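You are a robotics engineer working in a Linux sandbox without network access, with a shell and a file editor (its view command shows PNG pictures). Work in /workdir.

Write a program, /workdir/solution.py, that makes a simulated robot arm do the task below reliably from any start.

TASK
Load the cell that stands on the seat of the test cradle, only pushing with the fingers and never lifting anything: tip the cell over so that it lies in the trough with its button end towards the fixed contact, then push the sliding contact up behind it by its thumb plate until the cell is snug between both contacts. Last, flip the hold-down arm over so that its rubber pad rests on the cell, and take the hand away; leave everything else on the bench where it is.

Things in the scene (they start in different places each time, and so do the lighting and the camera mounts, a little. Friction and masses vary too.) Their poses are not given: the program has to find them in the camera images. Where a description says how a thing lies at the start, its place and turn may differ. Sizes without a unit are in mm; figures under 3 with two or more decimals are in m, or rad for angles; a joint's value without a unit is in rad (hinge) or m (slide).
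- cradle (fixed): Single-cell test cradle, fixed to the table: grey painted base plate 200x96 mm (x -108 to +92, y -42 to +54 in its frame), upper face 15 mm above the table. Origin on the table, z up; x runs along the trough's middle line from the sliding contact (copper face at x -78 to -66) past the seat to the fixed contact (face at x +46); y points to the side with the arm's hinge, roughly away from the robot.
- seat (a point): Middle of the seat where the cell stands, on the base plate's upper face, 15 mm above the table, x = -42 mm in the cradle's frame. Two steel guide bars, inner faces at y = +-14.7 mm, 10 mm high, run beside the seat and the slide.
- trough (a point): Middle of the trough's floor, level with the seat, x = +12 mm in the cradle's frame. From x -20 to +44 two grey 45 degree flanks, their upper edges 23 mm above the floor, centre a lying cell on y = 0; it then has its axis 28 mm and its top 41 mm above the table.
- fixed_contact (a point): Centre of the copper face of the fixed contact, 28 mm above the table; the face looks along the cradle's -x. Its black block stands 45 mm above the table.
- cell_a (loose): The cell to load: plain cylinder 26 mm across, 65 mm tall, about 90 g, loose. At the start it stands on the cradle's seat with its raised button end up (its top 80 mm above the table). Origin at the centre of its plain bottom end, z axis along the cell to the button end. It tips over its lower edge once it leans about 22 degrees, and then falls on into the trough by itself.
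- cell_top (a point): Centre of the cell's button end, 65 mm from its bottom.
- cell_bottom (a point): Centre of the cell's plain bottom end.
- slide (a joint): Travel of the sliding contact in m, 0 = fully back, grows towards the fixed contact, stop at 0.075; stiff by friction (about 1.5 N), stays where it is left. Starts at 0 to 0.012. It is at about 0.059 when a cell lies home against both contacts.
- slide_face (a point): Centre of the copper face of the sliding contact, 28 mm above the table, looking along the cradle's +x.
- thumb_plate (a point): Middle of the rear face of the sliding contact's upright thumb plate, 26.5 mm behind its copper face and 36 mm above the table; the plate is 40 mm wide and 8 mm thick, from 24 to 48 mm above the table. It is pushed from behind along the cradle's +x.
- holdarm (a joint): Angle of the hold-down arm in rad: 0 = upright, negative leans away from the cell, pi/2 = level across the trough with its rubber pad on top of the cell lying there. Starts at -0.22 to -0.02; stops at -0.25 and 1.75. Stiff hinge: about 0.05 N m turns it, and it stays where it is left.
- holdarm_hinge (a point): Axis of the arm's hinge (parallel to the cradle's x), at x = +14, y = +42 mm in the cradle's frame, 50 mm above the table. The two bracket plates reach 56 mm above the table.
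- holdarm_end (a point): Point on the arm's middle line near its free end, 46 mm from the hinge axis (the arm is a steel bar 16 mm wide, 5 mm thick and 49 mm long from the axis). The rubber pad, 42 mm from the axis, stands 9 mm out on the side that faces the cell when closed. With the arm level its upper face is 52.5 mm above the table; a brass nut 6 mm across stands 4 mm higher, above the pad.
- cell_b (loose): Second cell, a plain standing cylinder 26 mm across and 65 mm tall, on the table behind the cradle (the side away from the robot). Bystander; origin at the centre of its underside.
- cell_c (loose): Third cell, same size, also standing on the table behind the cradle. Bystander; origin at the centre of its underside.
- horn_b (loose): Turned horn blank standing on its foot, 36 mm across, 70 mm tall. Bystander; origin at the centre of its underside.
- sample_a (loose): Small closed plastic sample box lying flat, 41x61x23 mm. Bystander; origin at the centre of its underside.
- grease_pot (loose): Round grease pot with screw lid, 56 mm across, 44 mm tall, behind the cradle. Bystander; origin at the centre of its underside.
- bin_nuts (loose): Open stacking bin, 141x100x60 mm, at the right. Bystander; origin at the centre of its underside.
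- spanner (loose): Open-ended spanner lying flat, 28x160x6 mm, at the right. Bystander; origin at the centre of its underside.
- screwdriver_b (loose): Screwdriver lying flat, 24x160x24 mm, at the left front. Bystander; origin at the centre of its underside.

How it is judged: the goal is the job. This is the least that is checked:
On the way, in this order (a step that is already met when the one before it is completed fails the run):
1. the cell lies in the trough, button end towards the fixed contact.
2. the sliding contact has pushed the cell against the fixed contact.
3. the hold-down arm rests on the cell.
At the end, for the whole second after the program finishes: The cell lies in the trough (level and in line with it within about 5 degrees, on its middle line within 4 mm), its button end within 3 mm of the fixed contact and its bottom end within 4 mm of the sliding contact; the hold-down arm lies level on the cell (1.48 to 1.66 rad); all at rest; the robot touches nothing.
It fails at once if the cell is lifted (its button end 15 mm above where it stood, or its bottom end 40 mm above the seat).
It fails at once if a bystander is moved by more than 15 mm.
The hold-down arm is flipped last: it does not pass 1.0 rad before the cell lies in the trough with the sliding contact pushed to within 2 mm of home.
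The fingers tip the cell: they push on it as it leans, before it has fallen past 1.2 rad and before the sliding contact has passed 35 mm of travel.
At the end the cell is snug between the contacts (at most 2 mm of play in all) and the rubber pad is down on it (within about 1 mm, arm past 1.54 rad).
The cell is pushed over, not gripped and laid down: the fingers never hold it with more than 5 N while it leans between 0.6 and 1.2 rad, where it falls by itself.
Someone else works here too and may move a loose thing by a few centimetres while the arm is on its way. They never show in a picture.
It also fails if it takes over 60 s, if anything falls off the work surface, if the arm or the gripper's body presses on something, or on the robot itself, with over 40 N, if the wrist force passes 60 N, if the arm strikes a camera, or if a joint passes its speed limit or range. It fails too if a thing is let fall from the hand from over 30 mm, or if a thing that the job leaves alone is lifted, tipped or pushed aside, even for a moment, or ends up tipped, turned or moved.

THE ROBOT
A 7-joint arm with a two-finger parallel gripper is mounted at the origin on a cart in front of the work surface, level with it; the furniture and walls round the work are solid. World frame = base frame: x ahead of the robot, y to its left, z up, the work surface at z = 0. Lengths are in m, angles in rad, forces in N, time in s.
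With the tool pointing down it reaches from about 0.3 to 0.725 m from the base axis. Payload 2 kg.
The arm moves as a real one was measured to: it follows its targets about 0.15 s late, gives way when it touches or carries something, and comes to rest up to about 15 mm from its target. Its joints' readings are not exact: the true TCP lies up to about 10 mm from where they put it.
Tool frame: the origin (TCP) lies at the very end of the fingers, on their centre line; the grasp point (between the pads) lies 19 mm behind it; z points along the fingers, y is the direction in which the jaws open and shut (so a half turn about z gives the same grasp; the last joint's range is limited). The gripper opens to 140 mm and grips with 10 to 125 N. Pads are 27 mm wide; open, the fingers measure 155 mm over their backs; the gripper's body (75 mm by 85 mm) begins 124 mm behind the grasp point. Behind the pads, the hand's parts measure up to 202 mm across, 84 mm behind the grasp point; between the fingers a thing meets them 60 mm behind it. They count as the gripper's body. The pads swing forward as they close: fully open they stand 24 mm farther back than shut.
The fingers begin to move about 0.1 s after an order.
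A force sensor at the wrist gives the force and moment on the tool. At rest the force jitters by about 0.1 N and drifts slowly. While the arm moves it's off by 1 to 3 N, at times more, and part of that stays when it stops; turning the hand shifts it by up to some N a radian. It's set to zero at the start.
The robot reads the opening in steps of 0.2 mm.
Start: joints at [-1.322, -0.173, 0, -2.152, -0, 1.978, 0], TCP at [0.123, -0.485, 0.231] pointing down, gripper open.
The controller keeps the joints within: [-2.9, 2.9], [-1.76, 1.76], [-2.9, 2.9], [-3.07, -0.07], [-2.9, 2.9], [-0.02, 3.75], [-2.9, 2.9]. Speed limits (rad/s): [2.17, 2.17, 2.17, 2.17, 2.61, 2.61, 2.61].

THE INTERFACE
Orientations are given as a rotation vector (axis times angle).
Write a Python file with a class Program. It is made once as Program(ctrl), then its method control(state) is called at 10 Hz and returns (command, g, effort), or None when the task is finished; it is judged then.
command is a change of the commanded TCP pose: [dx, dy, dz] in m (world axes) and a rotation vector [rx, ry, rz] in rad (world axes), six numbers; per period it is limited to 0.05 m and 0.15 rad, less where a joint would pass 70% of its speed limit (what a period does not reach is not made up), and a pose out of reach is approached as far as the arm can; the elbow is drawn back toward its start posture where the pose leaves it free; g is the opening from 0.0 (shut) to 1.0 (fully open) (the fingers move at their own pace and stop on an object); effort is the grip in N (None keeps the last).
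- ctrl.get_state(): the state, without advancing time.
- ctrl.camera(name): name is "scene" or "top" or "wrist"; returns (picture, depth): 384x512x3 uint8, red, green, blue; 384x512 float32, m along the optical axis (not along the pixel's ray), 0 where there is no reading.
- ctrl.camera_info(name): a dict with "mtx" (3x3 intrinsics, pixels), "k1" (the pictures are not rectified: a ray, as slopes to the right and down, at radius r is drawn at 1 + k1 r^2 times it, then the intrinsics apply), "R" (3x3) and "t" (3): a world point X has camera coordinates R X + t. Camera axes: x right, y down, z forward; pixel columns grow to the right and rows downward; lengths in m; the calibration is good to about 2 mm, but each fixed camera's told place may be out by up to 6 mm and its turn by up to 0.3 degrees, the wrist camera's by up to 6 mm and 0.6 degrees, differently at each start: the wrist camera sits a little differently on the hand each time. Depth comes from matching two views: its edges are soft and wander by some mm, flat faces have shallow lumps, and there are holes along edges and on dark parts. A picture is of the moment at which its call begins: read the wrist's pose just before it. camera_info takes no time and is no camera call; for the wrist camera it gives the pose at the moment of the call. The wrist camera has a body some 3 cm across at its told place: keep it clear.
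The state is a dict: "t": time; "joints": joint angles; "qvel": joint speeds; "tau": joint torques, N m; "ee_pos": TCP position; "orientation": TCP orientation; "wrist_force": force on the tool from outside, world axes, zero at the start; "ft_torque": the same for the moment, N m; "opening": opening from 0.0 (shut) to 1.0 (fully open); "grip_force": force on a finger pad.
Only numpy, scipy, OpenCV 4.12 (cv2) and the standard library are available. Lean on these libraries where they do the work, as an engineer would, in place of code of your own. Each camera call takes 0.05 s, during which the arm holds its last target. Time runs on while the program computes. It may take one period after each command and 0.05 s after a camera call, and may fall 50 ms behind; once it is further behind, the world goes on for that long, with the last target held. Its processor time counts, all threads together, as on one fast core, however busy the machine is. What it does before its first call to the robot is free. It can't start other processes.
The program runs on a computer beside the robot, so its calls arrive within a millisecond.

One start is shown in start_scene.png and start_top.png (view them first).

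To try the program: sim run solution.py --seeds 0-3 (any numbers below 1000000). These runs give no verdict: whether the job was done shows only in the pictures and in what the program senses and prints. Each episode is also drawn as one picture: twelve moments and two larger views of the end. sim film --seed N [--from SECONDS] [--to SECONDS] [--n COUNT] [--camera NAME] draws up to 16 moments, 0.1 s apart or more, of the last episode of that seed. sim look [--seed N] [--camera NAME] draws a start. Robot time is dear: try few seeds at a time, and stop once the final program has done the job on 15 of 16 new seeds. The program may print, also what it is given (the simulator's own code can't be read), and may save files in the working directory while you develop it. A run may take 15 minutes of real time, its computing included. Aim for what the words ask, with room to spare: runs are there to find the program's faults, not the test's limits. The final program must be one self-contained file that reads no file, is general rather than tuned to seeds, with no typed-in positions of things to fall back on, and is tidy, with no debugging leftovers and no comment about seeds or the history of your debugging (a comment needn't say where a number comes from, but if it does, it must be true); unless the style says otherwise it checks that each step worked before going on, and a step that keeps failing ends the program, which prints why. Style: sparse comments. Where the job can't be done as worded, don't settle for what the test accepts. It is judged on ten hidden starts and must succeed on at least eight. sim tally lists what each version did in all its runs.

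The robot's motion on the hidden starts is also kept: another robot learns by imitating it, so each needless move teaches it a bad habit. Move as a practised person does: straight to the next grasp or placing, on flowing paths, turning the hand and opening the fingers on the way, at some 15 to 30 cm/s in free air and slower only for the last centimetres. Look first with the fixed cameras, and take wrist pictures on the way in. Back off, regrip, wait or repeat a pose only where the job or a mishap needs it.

View /workdir/start_scene.png

View /workdir/start_top.png

```bash
cd /workdir; ls -la; sim --help; sim run --help; sim look --help; sim film --help; python3 -c "import numpy, scipy, cv2; print(numpy.__version__, scipy.__version__)"; nproc
```

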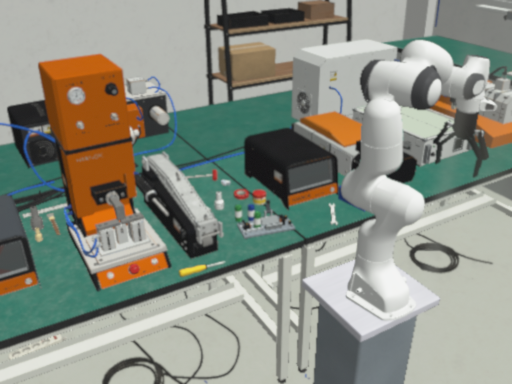

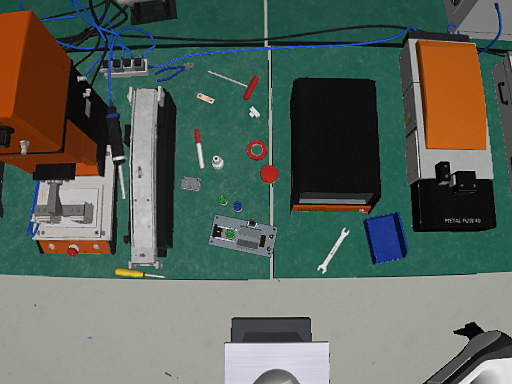

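```text
total 552
drwxr-xr-x  3 agent agent   4096 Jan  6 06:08 .
drwxr-xr-x 23 root  root    4096 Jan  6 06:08 ..
drwxr-xr-x  2 agent agent   4096 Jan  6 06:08 pics
-rw-r--r--  1 agent agent 246440 Jan  1  1970 start_scene.png
-rw-r--r--  1 agent agent 299136 Jan  1  1970 start_top.png
usage: sim [-h] {run,look,film,tally} ...

positional arguments:
  {run,look,film,tally}

options:
  -h, --help            show this help message and exit
usage: sim run [-h] [--seeds SEEDS] [--film] program

positional arguments:
  program

options:
  -h, --help     show this help message and exit
  --seeds SEEDS
  --film
usage: sim look [-h] [--seed SEED] [--camera CAMERA]

options:
  -h, --help       show this help message and exit
  --seed SEED
  --camera CAMERA
usage: sim film [-h] [--seed SEED] [--from START] [--to STOP] [--n N]
                [--camera CAMERA]

options:
  -h, --help       show this help message and exit
  --seed SEED
  --from START
  --to STOP
  --n N
  --camera CAMERA
2.3.5 1.16.1
4
```

```bash
cd /workdir; mkdir -p d; cat > cap.py <<'E'
import numpy as np, pickle, time, os
class Program:
    def __init__(s, ctrl):
        s.c=ctrl
    def control(s, st):
        d={'st':st}
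        for n in ('top','scene','wrist'):
            d[n]=(s.c.camera(n), s.c.camera_info(n))
        i=len([f for f in os.listdir('/workdir/d') if f.startswith('cap')])
        pickle.dump(d,open(f'/workdir/d/cap{i}.pkl','wb'))
        if i==0:
            print(st)
            for n in ('top','scene','wrist'): print(n,d[n][1], -d[n][1]['R'].T@d[n][1]['t'])
        return None
E
time sim run cap.py --seeds 0-5; ls d pics; sim look --seed 0 --camera wrist
```

```text
seed 0: ran (1.45 s)
  peaks (forces smoothed over 0.04 s; joint_speed as a share of its limit): {'wrist_N': 0.05, 'joint_speed': 0.0}
seed 1: ran (1.45 s)
  peaks (forces smoothed over 0.04 s; joint_speed as a share of its limit): {'wrist_N': 0.05, 'joint_speed': 0.0}
seed 2: ran (1.45 s)
  peaks (forces smoothed over 0.04 s; joint_speed as a share of its limit): {'wrist_N': 0.05, 'joint_speed': 0.0}
seed 3: ran (1.45 s)
  peaks (forces smoothed over 0.04 s; joint_speed as a share of its limit): {'wrist_N': 0.05, 'joint_speed': 0.0}
  printed:
    {'t': 0.0, 'joints': array([-1.32198476e+00, -1.69596040e-01, -4.68096807e-06, -2.15119236e+00,
            4.51722732e-05,  1.97848682e+00,  1.56602826e-05]), 'qvel': array([ 0.00011035,  0.00081433, -0.00012881, -0.00069512, -0.00016957,
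           -0.00085225,  0.00018011]), 'tau': array([ 1.99598157e-03, -2.62328693e+01, -1.99992610e-01,  2.43414394e+01,
            6.44319532e-01,  2.63365992e+00, -4.39665950e-02]), 'ee_pos': array([ 0.12310868, -0.48449047,  0.22954158]), 'orientation': array([-2.47834922,  1.927479  ,  0.00381259]), 'wrist_force': array([0., 0., 0.]), 'ft_torque': array([-0.0031385 , -0.00436308, -0.00667191]), 'grip_force': 0.0, 'opening': 0.9999142857142856}
    top {'mtx': array([[445.41356533,   0.        , 256.58478809],
           [  0.        , 445.41356533, 189.62726754],
           [  0.        ,   0.        ,   1.        ]]), 'k1': -0.17245082684540994, 'R': array([[-0.01228184, -0.99991106, -0.0051997 ],
           [-0.98181889,  0.01304438, -0.18937134],
           [ 0.18942232,  0.00277934, -0.98189178]]), 't': array([0.05909482, 0.59334372, 1.30093798])} [0.33685517 0.04773401 1.39004988]
    scene {'mtx': array([[522.2717185 ,   0.        , 256.81966112],
           [  0.        , 522.2717185 , 189.99052984],
           [  0.        ,   0.        ,   1.        ]]), 'k1': -0.06922893374479988, 'R': array([[-0.49391688, -0.86923648,  0.02177276],
           [-0.42189068,  0.21768085, -0.88012687],
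           [ 0.76029887, -0.44389525, -0.47423901]]), 't': array([0.34497296, 0.32228001, 1.63433235])} [-0.93622614  0.95518126  1.05120045]
    wrist {'mtx': array([[354.52765416,   0.        , 258.3893056 ],
           [  0.        , 354.52765416, 195.75541039],
           [  0.        ,   0.        ,   1.        ]]), 'k1': -0.06734466832849627, 'R': array([[ 9.69158524e-01,  2.46438128e-01, -7.27653848e-05],
           [ 2.41605933e-01, -9.50096851e-01,  1.97338659e-01],
           [ 4.85626355e-02, -1.91270024e-01, -9.80335376e-01]]), 't': array([-0.02463247, -0.51517292,  0.35953659])} [ 0.13088156 -0.41462522  0.45412817]
seed 4: ran (1.45 s)
  peaks (forces smoothed over 0.04 s; joint_speed as a share of its limit): {'wrist_N': 0.05, 'joint_speed': 0.0}
seed 5: ran (1.45 s)
  peaks (forces smoothed over 0.04 s; joint_speed as a share of its limit): {'wrist_N': 0.05, 'joint_speed': 0.0}
6 run
d:
cap0.pkl
cap1.pkl
cap2.pkl
cap3.pkl
cap4.pkl
cap5.pkl

pics:
picture: /workdir/pics/look_1.png

real	0m22.806s
user	0m0.045s
sys	0m0.024s
```

```bash
cd /workdir; cat > v.py <<'E'
import pickle,cv2,numpy as np
rows=[];rows2=[];rows3=[]
for i in range(6):
    d=pickle.load(open(f'd/cap{i}.pkl','rb'))
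    (im,dp),ci=d['top']
    rows.append(cv2.resize(im[160:280,185:305,::-1],None,fx=4.5,fy=4.5,interpolation=cv2.INTER_CUBIC))
    v,u=np.mgrid[:384,:512]
    K=ci['mtx'];x=(u-K[0,2])/K[0,0];y=(v-K[1,2])/K[1,1];a,b=x,y
    for _ in range(8):
        s=1+ci['k1']*(a*a+b*b);a,b=x/s,y/s
    P=(np.stack([a*dp,b*dp,dp],-1)-ci['t'])@ci['R']
    z=np.clip((P[...,2]+.01)/.1,0,1)*255
    c=cv2.applyColorMap(z.astype(np.uint8),cv2.COLORMAP_JET);c[dp==0]=0
    rows2.append(cv2.resize(c[160:280,185:305],None,fx=4.5,fy=4.5,interpolation=0))
    print(P[235,243])
    rows3.append(cv2.resize(d['scene'][0][0][165:255,210:330,::-1],None,fx=4.5,fy=4.5,interpolation=cv2.INTER_CUBIC))
for n,r in (('a',rows),('b',rows2),('c',rows3)):
    cv2.imwrite(f'd/{n}.png',np.vstack([np.hstack(r[:3]),np.hstack(r[3:])]))
E
python3 v.py
```

View /workdir/d/a.png

View /workdir/d/b.png

View /workdir/d/c.png

View /workdir/pics/look_1.png

```text
[0.45964531 0.0952496  0.01797067]
[0.47995279 0.10565161 0.01990924]
[0.44677229 0.09031342 0.01787628]
[0.46281559 0.09760763 0.01618529]
[0.47237636 0.095935   0.00771879]
[0.4887566  0.09508687 0.0118362 ]
```

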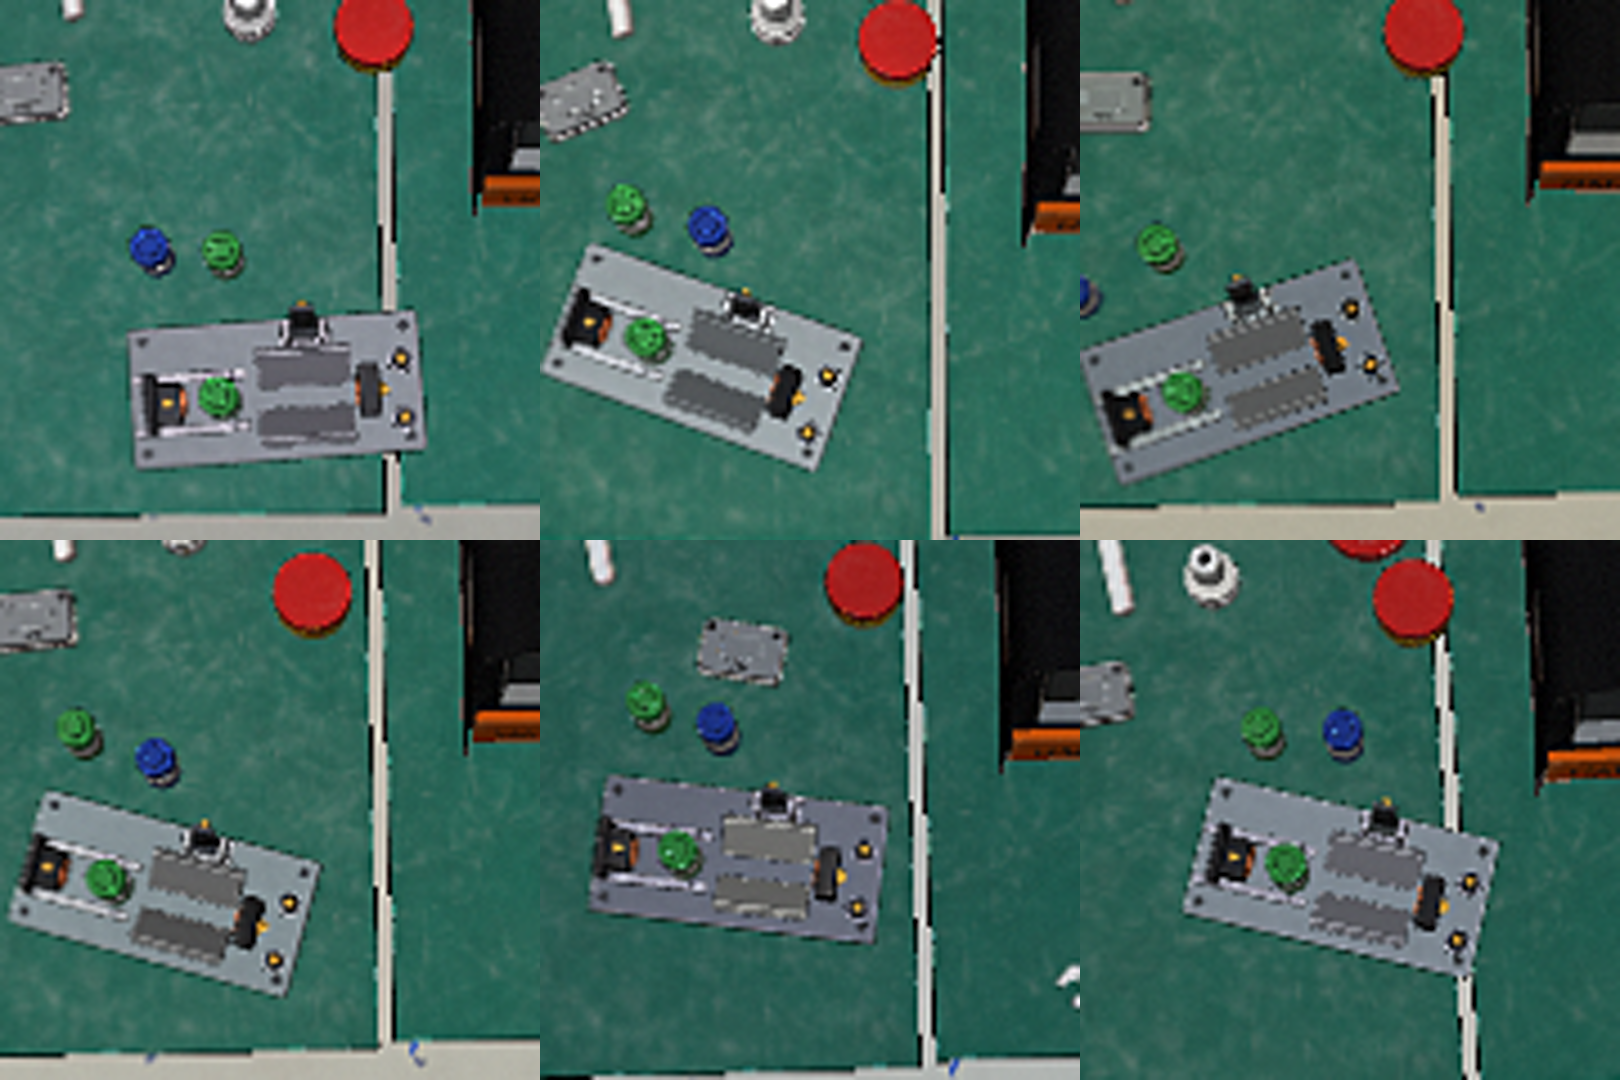

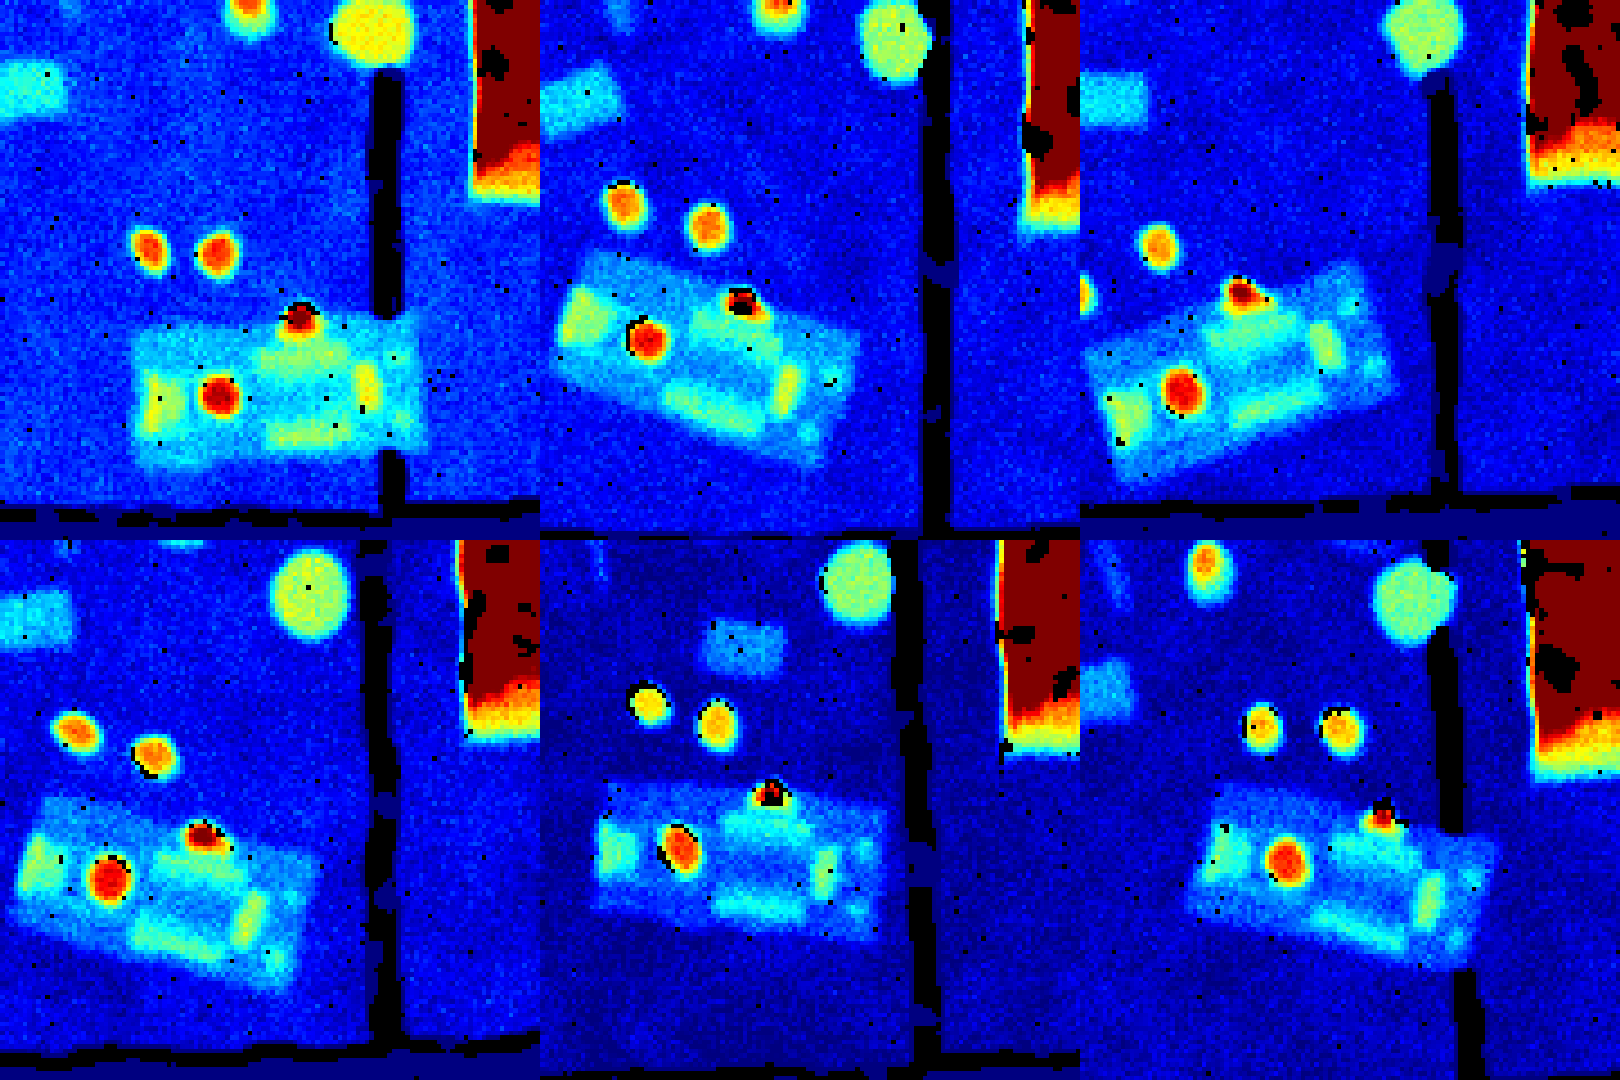

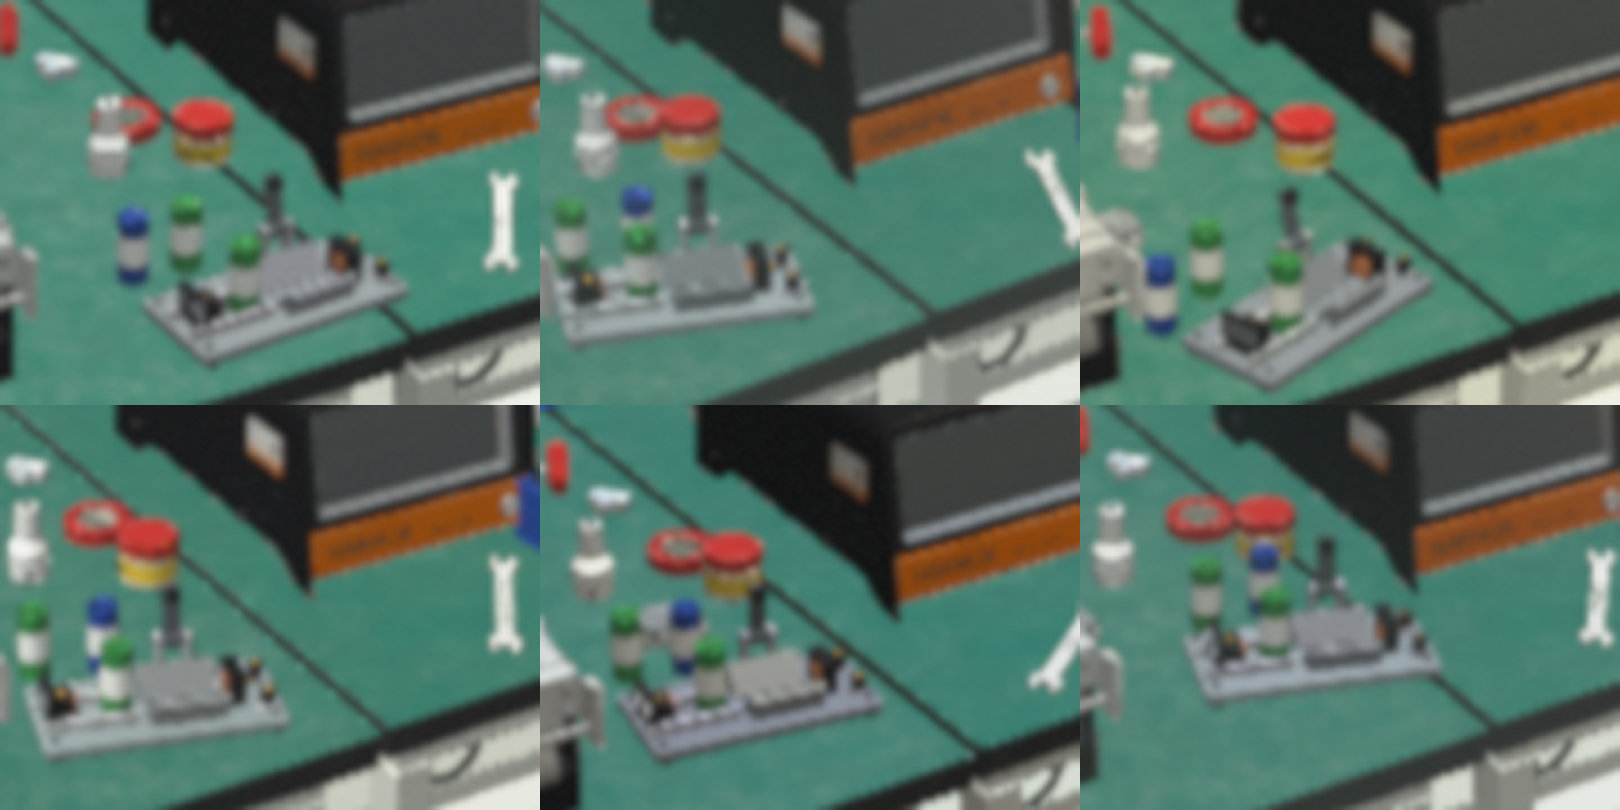

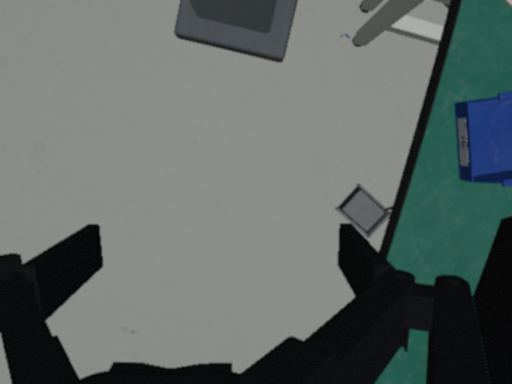

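```bash
cd /workdir; cat > t.py <<'E'
import pickle,cv2,numpy as np,time
from scipy import ndimage
def cloud(dp,ci):
    v,u=np.mgrid[:384,:512]
    K=ci['mtx'];x=(u-K[0,2])/K[0,0];y=(v-K[1,2])/K[1,1];a,b=x,y
    for _ in range(8):
        s=1+ci['k1']*(a*a+b*b);a,b=x/s,y/s
    return (np.stack([a*dp,b*dp,dp],-1)-ci['t'])@ci['R']
if __name__=='__main__':
  import matplotlib; matplotlib.use('Agg'); import matplotlib.pyplot as plt
  fig,ax=plt.subplots(2,1,figsize=(14,13))
  for a,i in zip(ax,(2,3)):
    d=pickle.load(open(f'd/cap{i}.pkl','rb'))
    (im,dp),ci=d['top'];P=cloud(dp,ci)[dp>0]
    P=P[P[:,2]>-.02]
    s=a.scatter(-P[:,1],P[:,0],c=P[:,2],s=5,vmin=0,vmax=.25,cmap='turbo');a.set_xlim(-.55,.6);a.set_ylim(.25,.8);a.set_aspect(1);plt.colorbar(s);a.grid()
  plt.tight_layout();plt.savefig('d/a.png')
E
python3 t.py
```

View /workdir/d/a.png

```text
Traceback (most recent call last):
  File "/workdir/t.py", line 10, in <module>
    import matplotlib; matplotlib.use('Agg'); import matplotlib.pyplot as plt
    ^^^^^^^^^^^^^^^^^
ModuleNotFoundError: No module named 'matplotlib'
```

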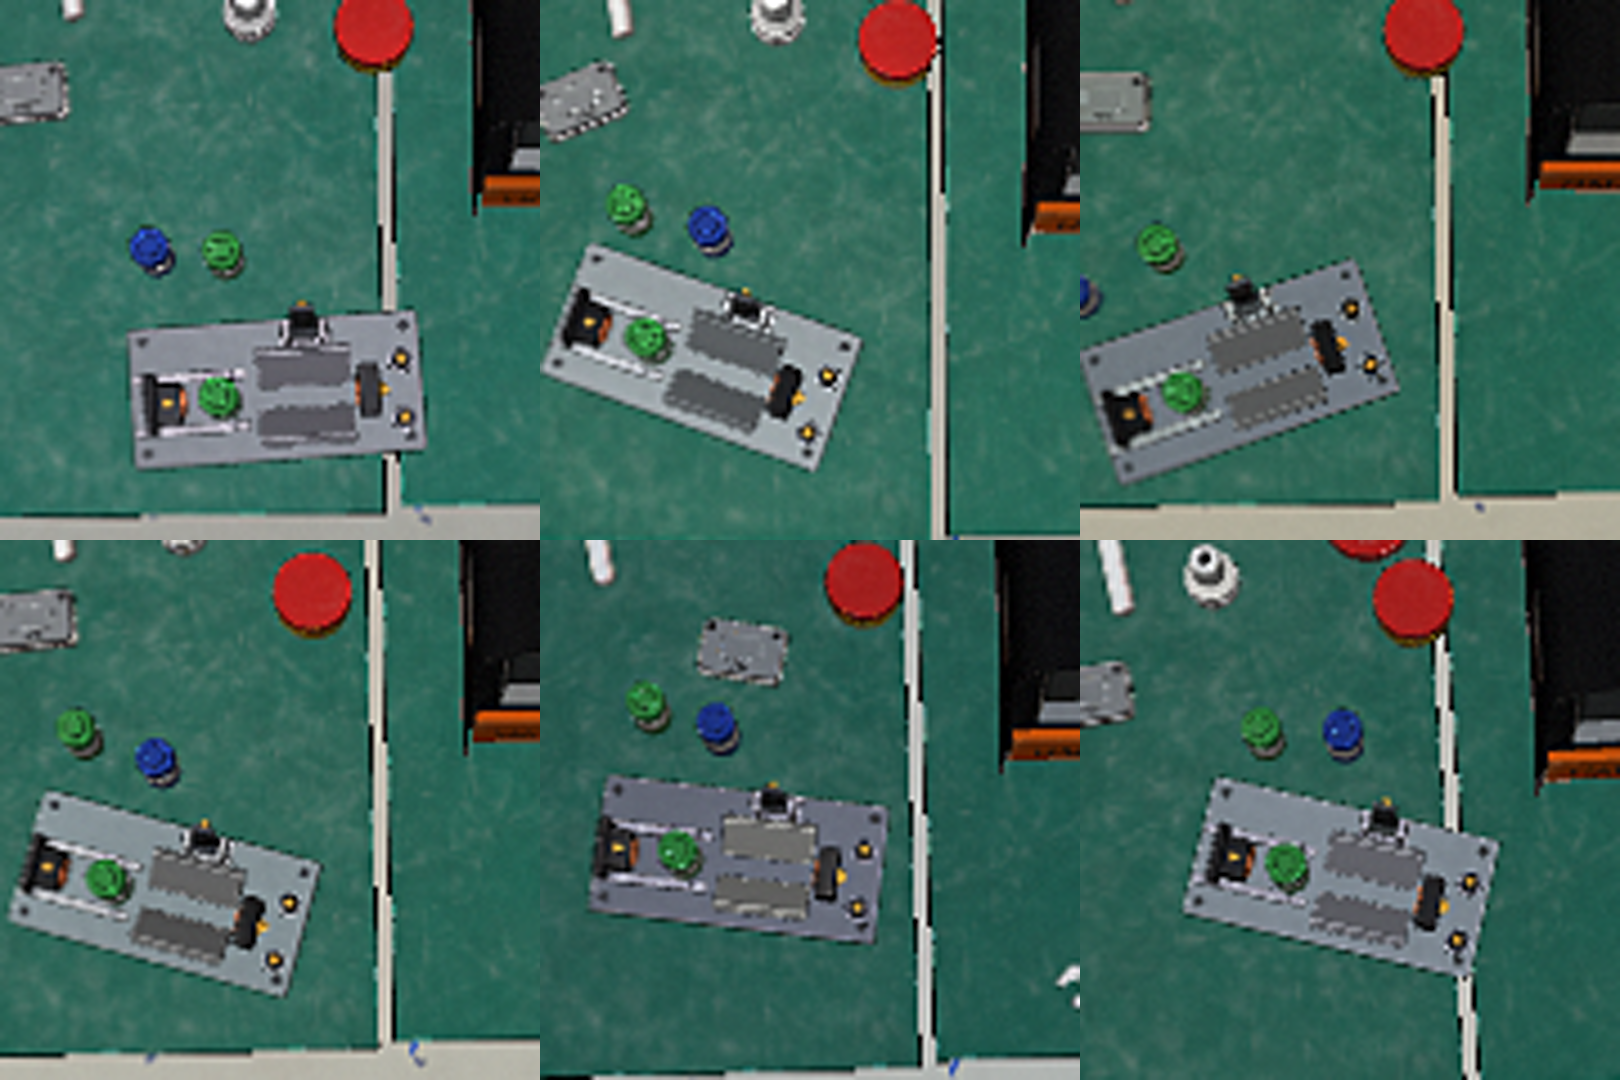

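```bash
cd /workdir; cat > lib.py <<'E'
import cv2
import numpy as np
from scipy import ndimage
from scipy.spatial.transform import Rotation
MM = 1e-3
def rot_z(a):
    return Rotation.from_rotvec([0, 0, a]).as_matrix()

class View:
    def __init__(self, rgb, depth, info):
        self.rgb, self.depth = rgb, depth
        self.K, self.k1 = np.array(info["mtx"]), info["k1"]
        self.R = np.array(info["R"])
        self.origin = -self.R.T @ np.array(info["t"])

    def rays(self, uv):
        drawn = (np.asarray(uv, float) - self.K[:2, 2]) / np.diag(self.K)[:2]
        s = drawn
        for _ in range(5):
            s = drawn / (1 + self.k1 * (s * s).sum(-1, keepdims=True))
        return np.concatenate([s, np.ones_like(s[..., :1])], -1) @ self.R

    def project(self, points):
        c = (points - self.origin) @ self.R.T
        s = c[..., :2] / c[..., 2:]
        return s * (1 + self.k1 * (s * s).sum(-1, keepdims=True)) * np.diag(self.K)[:2] + self.K[:2, 2]

    def cloud(self, step=1):
        v, u = np.nonzero(self.depth[::step, ::step])
        v, u = v * step, u * step
        return self.origin + self.rays(np.c_[u, v]) * self.depth[v, u, None]

def cradle_height(x, y):
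    """mm"""
    h = np.zeros_like(x)
    for x0, x1, y0, y1, z in [(-108, 92, -42, 54, 15), (-100, -74, -18, 18, 42), (46, 60, -18, 18, 45), (4, 24, 36, 50, 65)]:
        h[(x > x0) & (x < x1) & (y > y0) & (y < y1)] = z
    flank = (x > -20) & (x < 44) & (abs(y) < 30)
    h[flank] = np.clip(abs(y[flank]) + 9.6, 15, 38)
    h[np.hypot(x + 42, y) < 13] = 80
    return h

def find_cradle(view):
    cell = 4.0
    pts = view.cloud() / MM
    lo, size = np.array([240., -400.]), (130, 200)
    idx = np.floor((pts[:, :2] - lo) / cell).astype(int)
    ok = (idx >= 0).all(1) & (idx < size).all(1) & (pts[:, 2] > -30)
    flat, z = np.ravel_multi_index(idx[ok].T, size), pts[ok, 2]
    table = np.median(z[abs(z) < 12])
    count = np.bincount(flat, minlength=np.prod(size))
    height = (np.bincount(flat, np.clip(z - table, 0, 90), np.prod(size)) / np.maximum(count, 1)).reshape(size)
    nearest = ndimage.distance_transform_edt(count.reshape(size) == 0, return_distances=False, return_indices=True)
    height = np.sqrt(height[tuple(nearest)] + 4).astype(np.float32)
    half = 31
    gx, gy = np.mgrid[-half:half + 1, -half:half + 1] * cell
    best = (-1,)
    for yaw in np.radians(np.arange(-150, -29, 4)):
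        x, y = np.cos(yaw) * gx + np.sin(yaw) * gy, np.cos(yaw) * gy - np.sin(yaw) * gx
        mask = ((abs(x + 8) < 112) & (abs(y - 6) < 60)).astype(np.float32)
        model = cv2.GaussianBlur(np.sqrt(cradle_height(x, y) + 4).astype(np.float32), (3, 3), 0)
        cost = cv2.matchTemplate(height, model, cv2.TM_SQDIFF, mask=mask) / mask.sum()
        low, _, (j, i), _ = cv2.minMaxLoc(cost)
        score = 1 - low / model[mask > 0].var()
        if score > best[0]:
            best = (score, (lo + (np.array([i, j]) + half + 0.5) * cell) * MM, yaw)
    return best,height
E
cat > t.py <<'E'
from lib import *
import pickle,time
cv2.setNumThreads(1)
o=[]
for i in range(6):
    d=pickle.load(open(f'd/cap{i}.pkl','rb'))
    v=View(*d['top'][0],d['top'][1]);t=time.process_time();b,h=find_cradle(v);print(b,np.degrees(b[2]),time.process_time()-t)
    P=v.cloud();im=np.zeros((300,600,3),np.uint8)
    P=P[np.argsort(P[:,2])];P=P[P[:,2]>-.03]
    c=cv2.applyColorMap((np.clip(P[:,2]/.25,0,1)*255).astype(np.uint8)[:,None],cv2.COLORMAP_TURBO)[:,0]
    for p,k in zip(P,c): cv2.circle(im,(int(300-p[1]*500),int(400-p[0]*500)),1,k.tolist(),-1)
    Q=np.array([[-108,-42],[92,-42],[92,54],[-108,54]])*MM@rot_z(b[2])[:2,:2].T+b[1]
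    cv2.polylines(im,[np.c_[300-Q[:,1]*500,400-Q[:,0]*500].astype(np.int32)],True,(255,255,255))
    o.append(im)
    m=(P[:,1]>.2)&(P[:,1]<.45)&(P[:,0]<.6)&(P[:,2]>.08);print('left',P[m,1].min(),P[m,2].max())
    m=(P[:,1]>-.3)&(P[:,1]<.05)&(P[:,0]<.7)&(P[:,0]>.3)&(P[:,2]>.1);print('box',P[m,0].min(),P[m,1].max(),P[m,2].max())
cv2.imwrite('d/a.png',np.vstack([np.hstack(o[i:i+2]) for i in (0,2,4)]))
E
python3 t.py
```

View /workdir/d/a.png

```text
(np.float32(0.7371588), array([0.422, 0.078]), np.float64(-1.5009831567151235)) -86.0 0.5343465789999999
left 0.3127106658050049 0.20882998491465776
box 0.5633352342386685 -0.049130164997145336 0.20080551548068315
(np.float32(0.80704993), array([0.462, 0.17 ]), np.float64(-1.9198621771937625)) -110.0 0.5449675860000003
left 0.20224244580638517 0.20192502723962558
box 0.5635761952251384 -0.04415458004573661 0.1940555579119876
(np.float32(0.70202935), array([0.426, 0.154]), np.float64(-1.2217304763960306)) -70.0 0.5229871039999994
left 0.32401851506962137 0.20135424804804214
box 0.5650600735989482 -0.036673944083332105 0.191841828791129
(np.float32(0.7225896), array([0.45 , 0.162]), np.float64(-1.8500490071139892)) -106.0 0.5365886680000003
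left 0.20202535021017579 0.20221604684499273
box 0.5736080563073864 -0.043161213432381794 0.19671916455190308
(np.float32(0.7284956), array([0.486, 0.134]), np.float64(-1.710422666954443)) -98.0 0.5335472929999998
left 0.3184186022591981 0.19558298188303214
box 0.5653083929767593 -0.04505556251889354 0.18815360916562374
(np.float32(0.81457597), array([0.486, 0.09 ]), np.float64(-1.8500490071139892)) -106.0 0.5206010349999985
left 0.32300296499548503 0.19818088263708233
box 0.5577300356876876 -0.03961164198734703 0.18872066015164135
```

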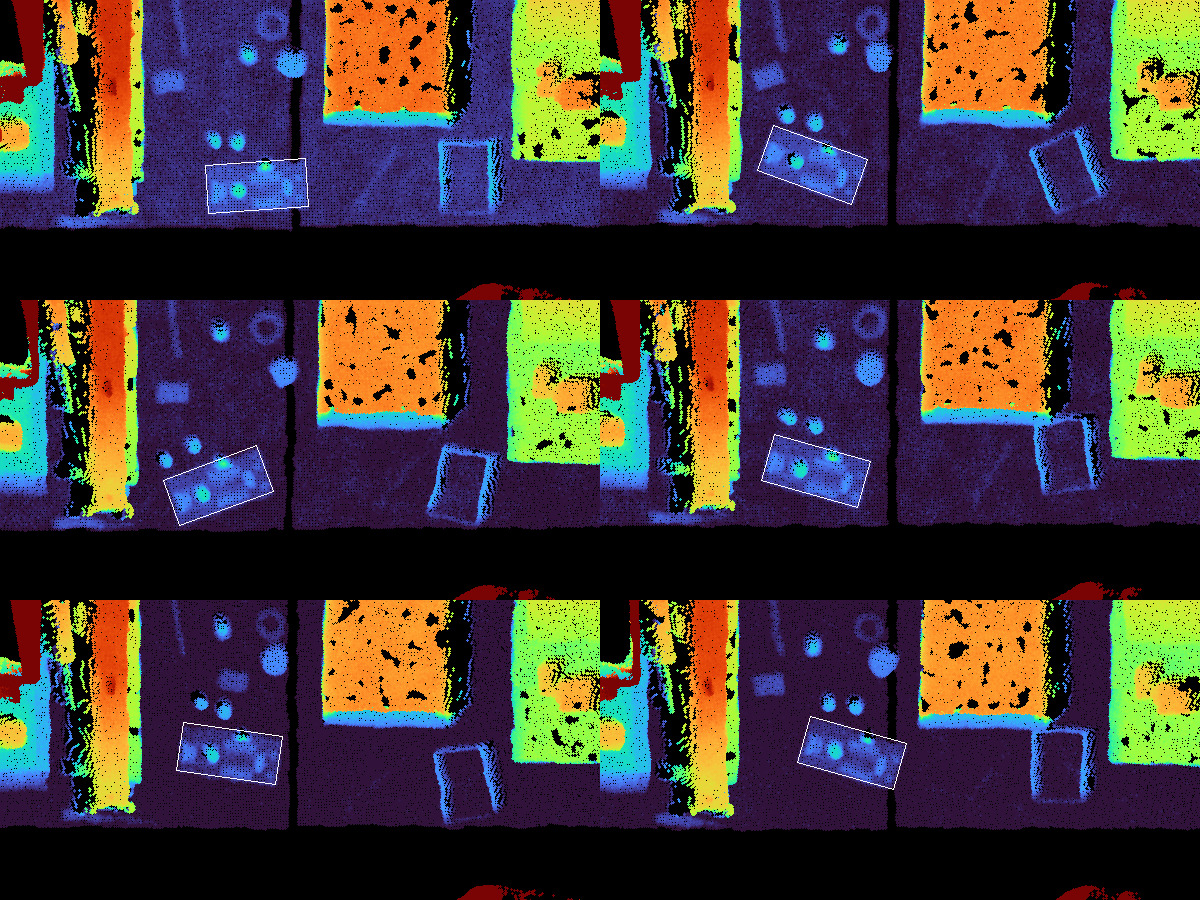

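```bash
cd /workdir; cat > t.py <<'E'
from lib import *
import pickle
np.set_printoptions(precision=4,suppress=True)
o=[]
for i in range(6):
    d=pickle.load(open(f'd/cap{i}.pkl','rb'));st=d['st']
    v=View(*d['wrist'][0],d['wrist'][1]);R=Rotation.from_rotvec(st['orientation']).as_matrix()
    print(R.T@(v.origin-st['ee_pos']),Rotation.from_matrix(v.R@R).as_rotvec(),v.K[0,0],v.K[:2,2],v.k1,st['ee_pos'])
    dd=cv2.applyColorMap((np.clip(v.depth/.4,0,1)*255).astype(np.uint8),cv2.COLORMAP_TURBO)
    o.append(np.vstack([(255*(v.rgb[150:,:,::-1]/255)**.5).astype(np.uint8),dd[150:]]))
cv2.imwrite('d/a.png',np.vstack([np.hstack(o[:3]),np.hstack(o[3:])]))
E
python3 t.py
cat lib.py > dry.py; cat >> dry.py <<'E'
import pickle,os
class Program:
    def __init__(s,c): s.c=c; s.g=s.run(); s.log=[]; s.pics=[]
    def control(s,st):
        s.st=st
        r=next(s.g,None)
        if r is None: pickle.dump((s.log,s.pics,s.b),open(f'/workdir/d/dry{int(s.b[1][0]*1e3)}_{int(s.b[1][1]*1e3)}.pkl','wb'))
        return r
    def pic(s):
        st=s.c.get_state();ci=s.c.camera_info('wrist');s.pics.append((st,ci,s.c.camera('wrist')))
    def go(s,p,yaw,tilt,T,pics=(),hold=0):
        p0,y0,t0=s.p.copy(),s.yaw,s.tilt;n=int(T*10)
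        for k in range(1,n+1+hold):
            if k in pics: s.pic()
            u=min(k/n,1);u=u*u*(3-2*u)
            q=p0+(p-p0)*u;s.yaw=y0+(yaw-y0)*u;s.tilt=t0+(tilt-t0)*u
            R=Rotation.from_euler('ZY',[s.yaw,s.tilt])*Rotation.from_rotvec([0,np.pi,0])
            c=np.r_[q-s.p,(R*s.R.inv()).as_rotvec()];s.p=q;s.R=R
            s.log.append((s.c.get_state(),q,R.as_rotvec()))
            yield c,0.,20
    def run(s):
        s.pic()
        s.b,_=find_cradle(View(*s.c.camera('top'),s.c.camera_info('top')))
        _,xy,yaw=s.b;W=lambda *p:np.r_[xy,0]+rot_z(yaw)@np.array(p)*MM
        s.p=s.st['ee_pos'].copy();s.R=Rotation.from_rotvec(s.st['orientation']);m=s.R.as_matrix()
        s.yaw=np.arctan2(-m[1,0],-m[0,0]);s.tilt=0
        yaw+=2*np.pi
        yield from s.go(W(-60,0,170),yaw,0,3.6,(12,16,26,29,32,36),5)
        yield from s.go(W(-80,0,115),yaw,0,.8,(12,),5)
        yield from s.go(W(-40,0,115),yaw,0,1.,(14,),5)
        yield from s.go(W(-100,0,115),yaw,.26,1.,(14,),5)
        yield from s.go(W(-50,0,115),yaw,0.26,1.5,(),5)
        yield from s.go(W(14,68,130),yaw,0,1.,(14,),5)
        yield from s.go(W(14,0,125),yaw,0,1.5,(),8)
        s.pic()
E
sim run dry.py --seeds 0-1; ls d pics
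```

View /workdir/d/a.png

```text
[-0.0665 -0.0247 -0.2244] [ 0.1585 -0.1583  1.5652] 354.5276541583404 [258.3893 195.7554] -0.06734466832849627 [ 0.1231 -0.4845  0.2295]
[-0.0665 -0.0247 -0.2244] [ 0.1585 -0.1584  1.5652] 354.5276541583404 [258.3893 195.7554] -0.06734466832849627 [ 0.1231 -0.4845  0.2295]
[-0.0665 -0.0248 -0.2244] [ 0.1585 -0.1584  1.5652] 354.5276541583404 [258.3893 195.7554] -0.06734466832849627 [ 0.1231 -0.4845  0.2295]
[-0.0665 -0.0247 -0.2244] [ 0.1584 -0.1584  1.5651] 354.5276541583404 [258.3893 195.7554] -0.06734466832849627 [ 0.1231 -0.4845  0.2295]
[-0.0665 -0.0247 -0.2244] [ 0.1585 -0.1584  1.5651] 354.5276541583404 [258.3893 195.7554] -0.06734466832849627 [ 0.1231 -0.4845  0.2295]
[-0.0665 -0.0247 -0.2244] [ 0.1585 -0.1583  1.5651] 354.5276541583404 [258.3893 195.7554] -0.06734466832849627 [ 0.1231 -0.4845  0.2295]
seed 0: ran (16.24 s, 0.09 s of it while the program computed)
  peaks (forces smoothed over 0.04 s; joint_speed as a share of its limit): {'wrist_N': 2.62, 'joint_speed': 0.36}
seed 1: ran (16.21 s, 0.06 s of it while the program computed)
  peaks (forces smoothed over 0.04 s; joint_speed as a share of its limit): {'wrist_N': 2.39, 'joint_speed': 0.39}
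seed 0 drawn, picture: /workdir/pics/film_8_0.png
seed 1 drawn, picture: /workdir/pics/film_8_1.png
2 run
d:
a.png
b.png
c.png
cap0.pkl
cap1.pkl
cap2.pkl
cap3.pkl
cap4.pkl
cap5.pkl
dry426_154.pkl
dry462_170.pkl

pics:
film_8_0.png
film_8_1.png
look_1.png
```

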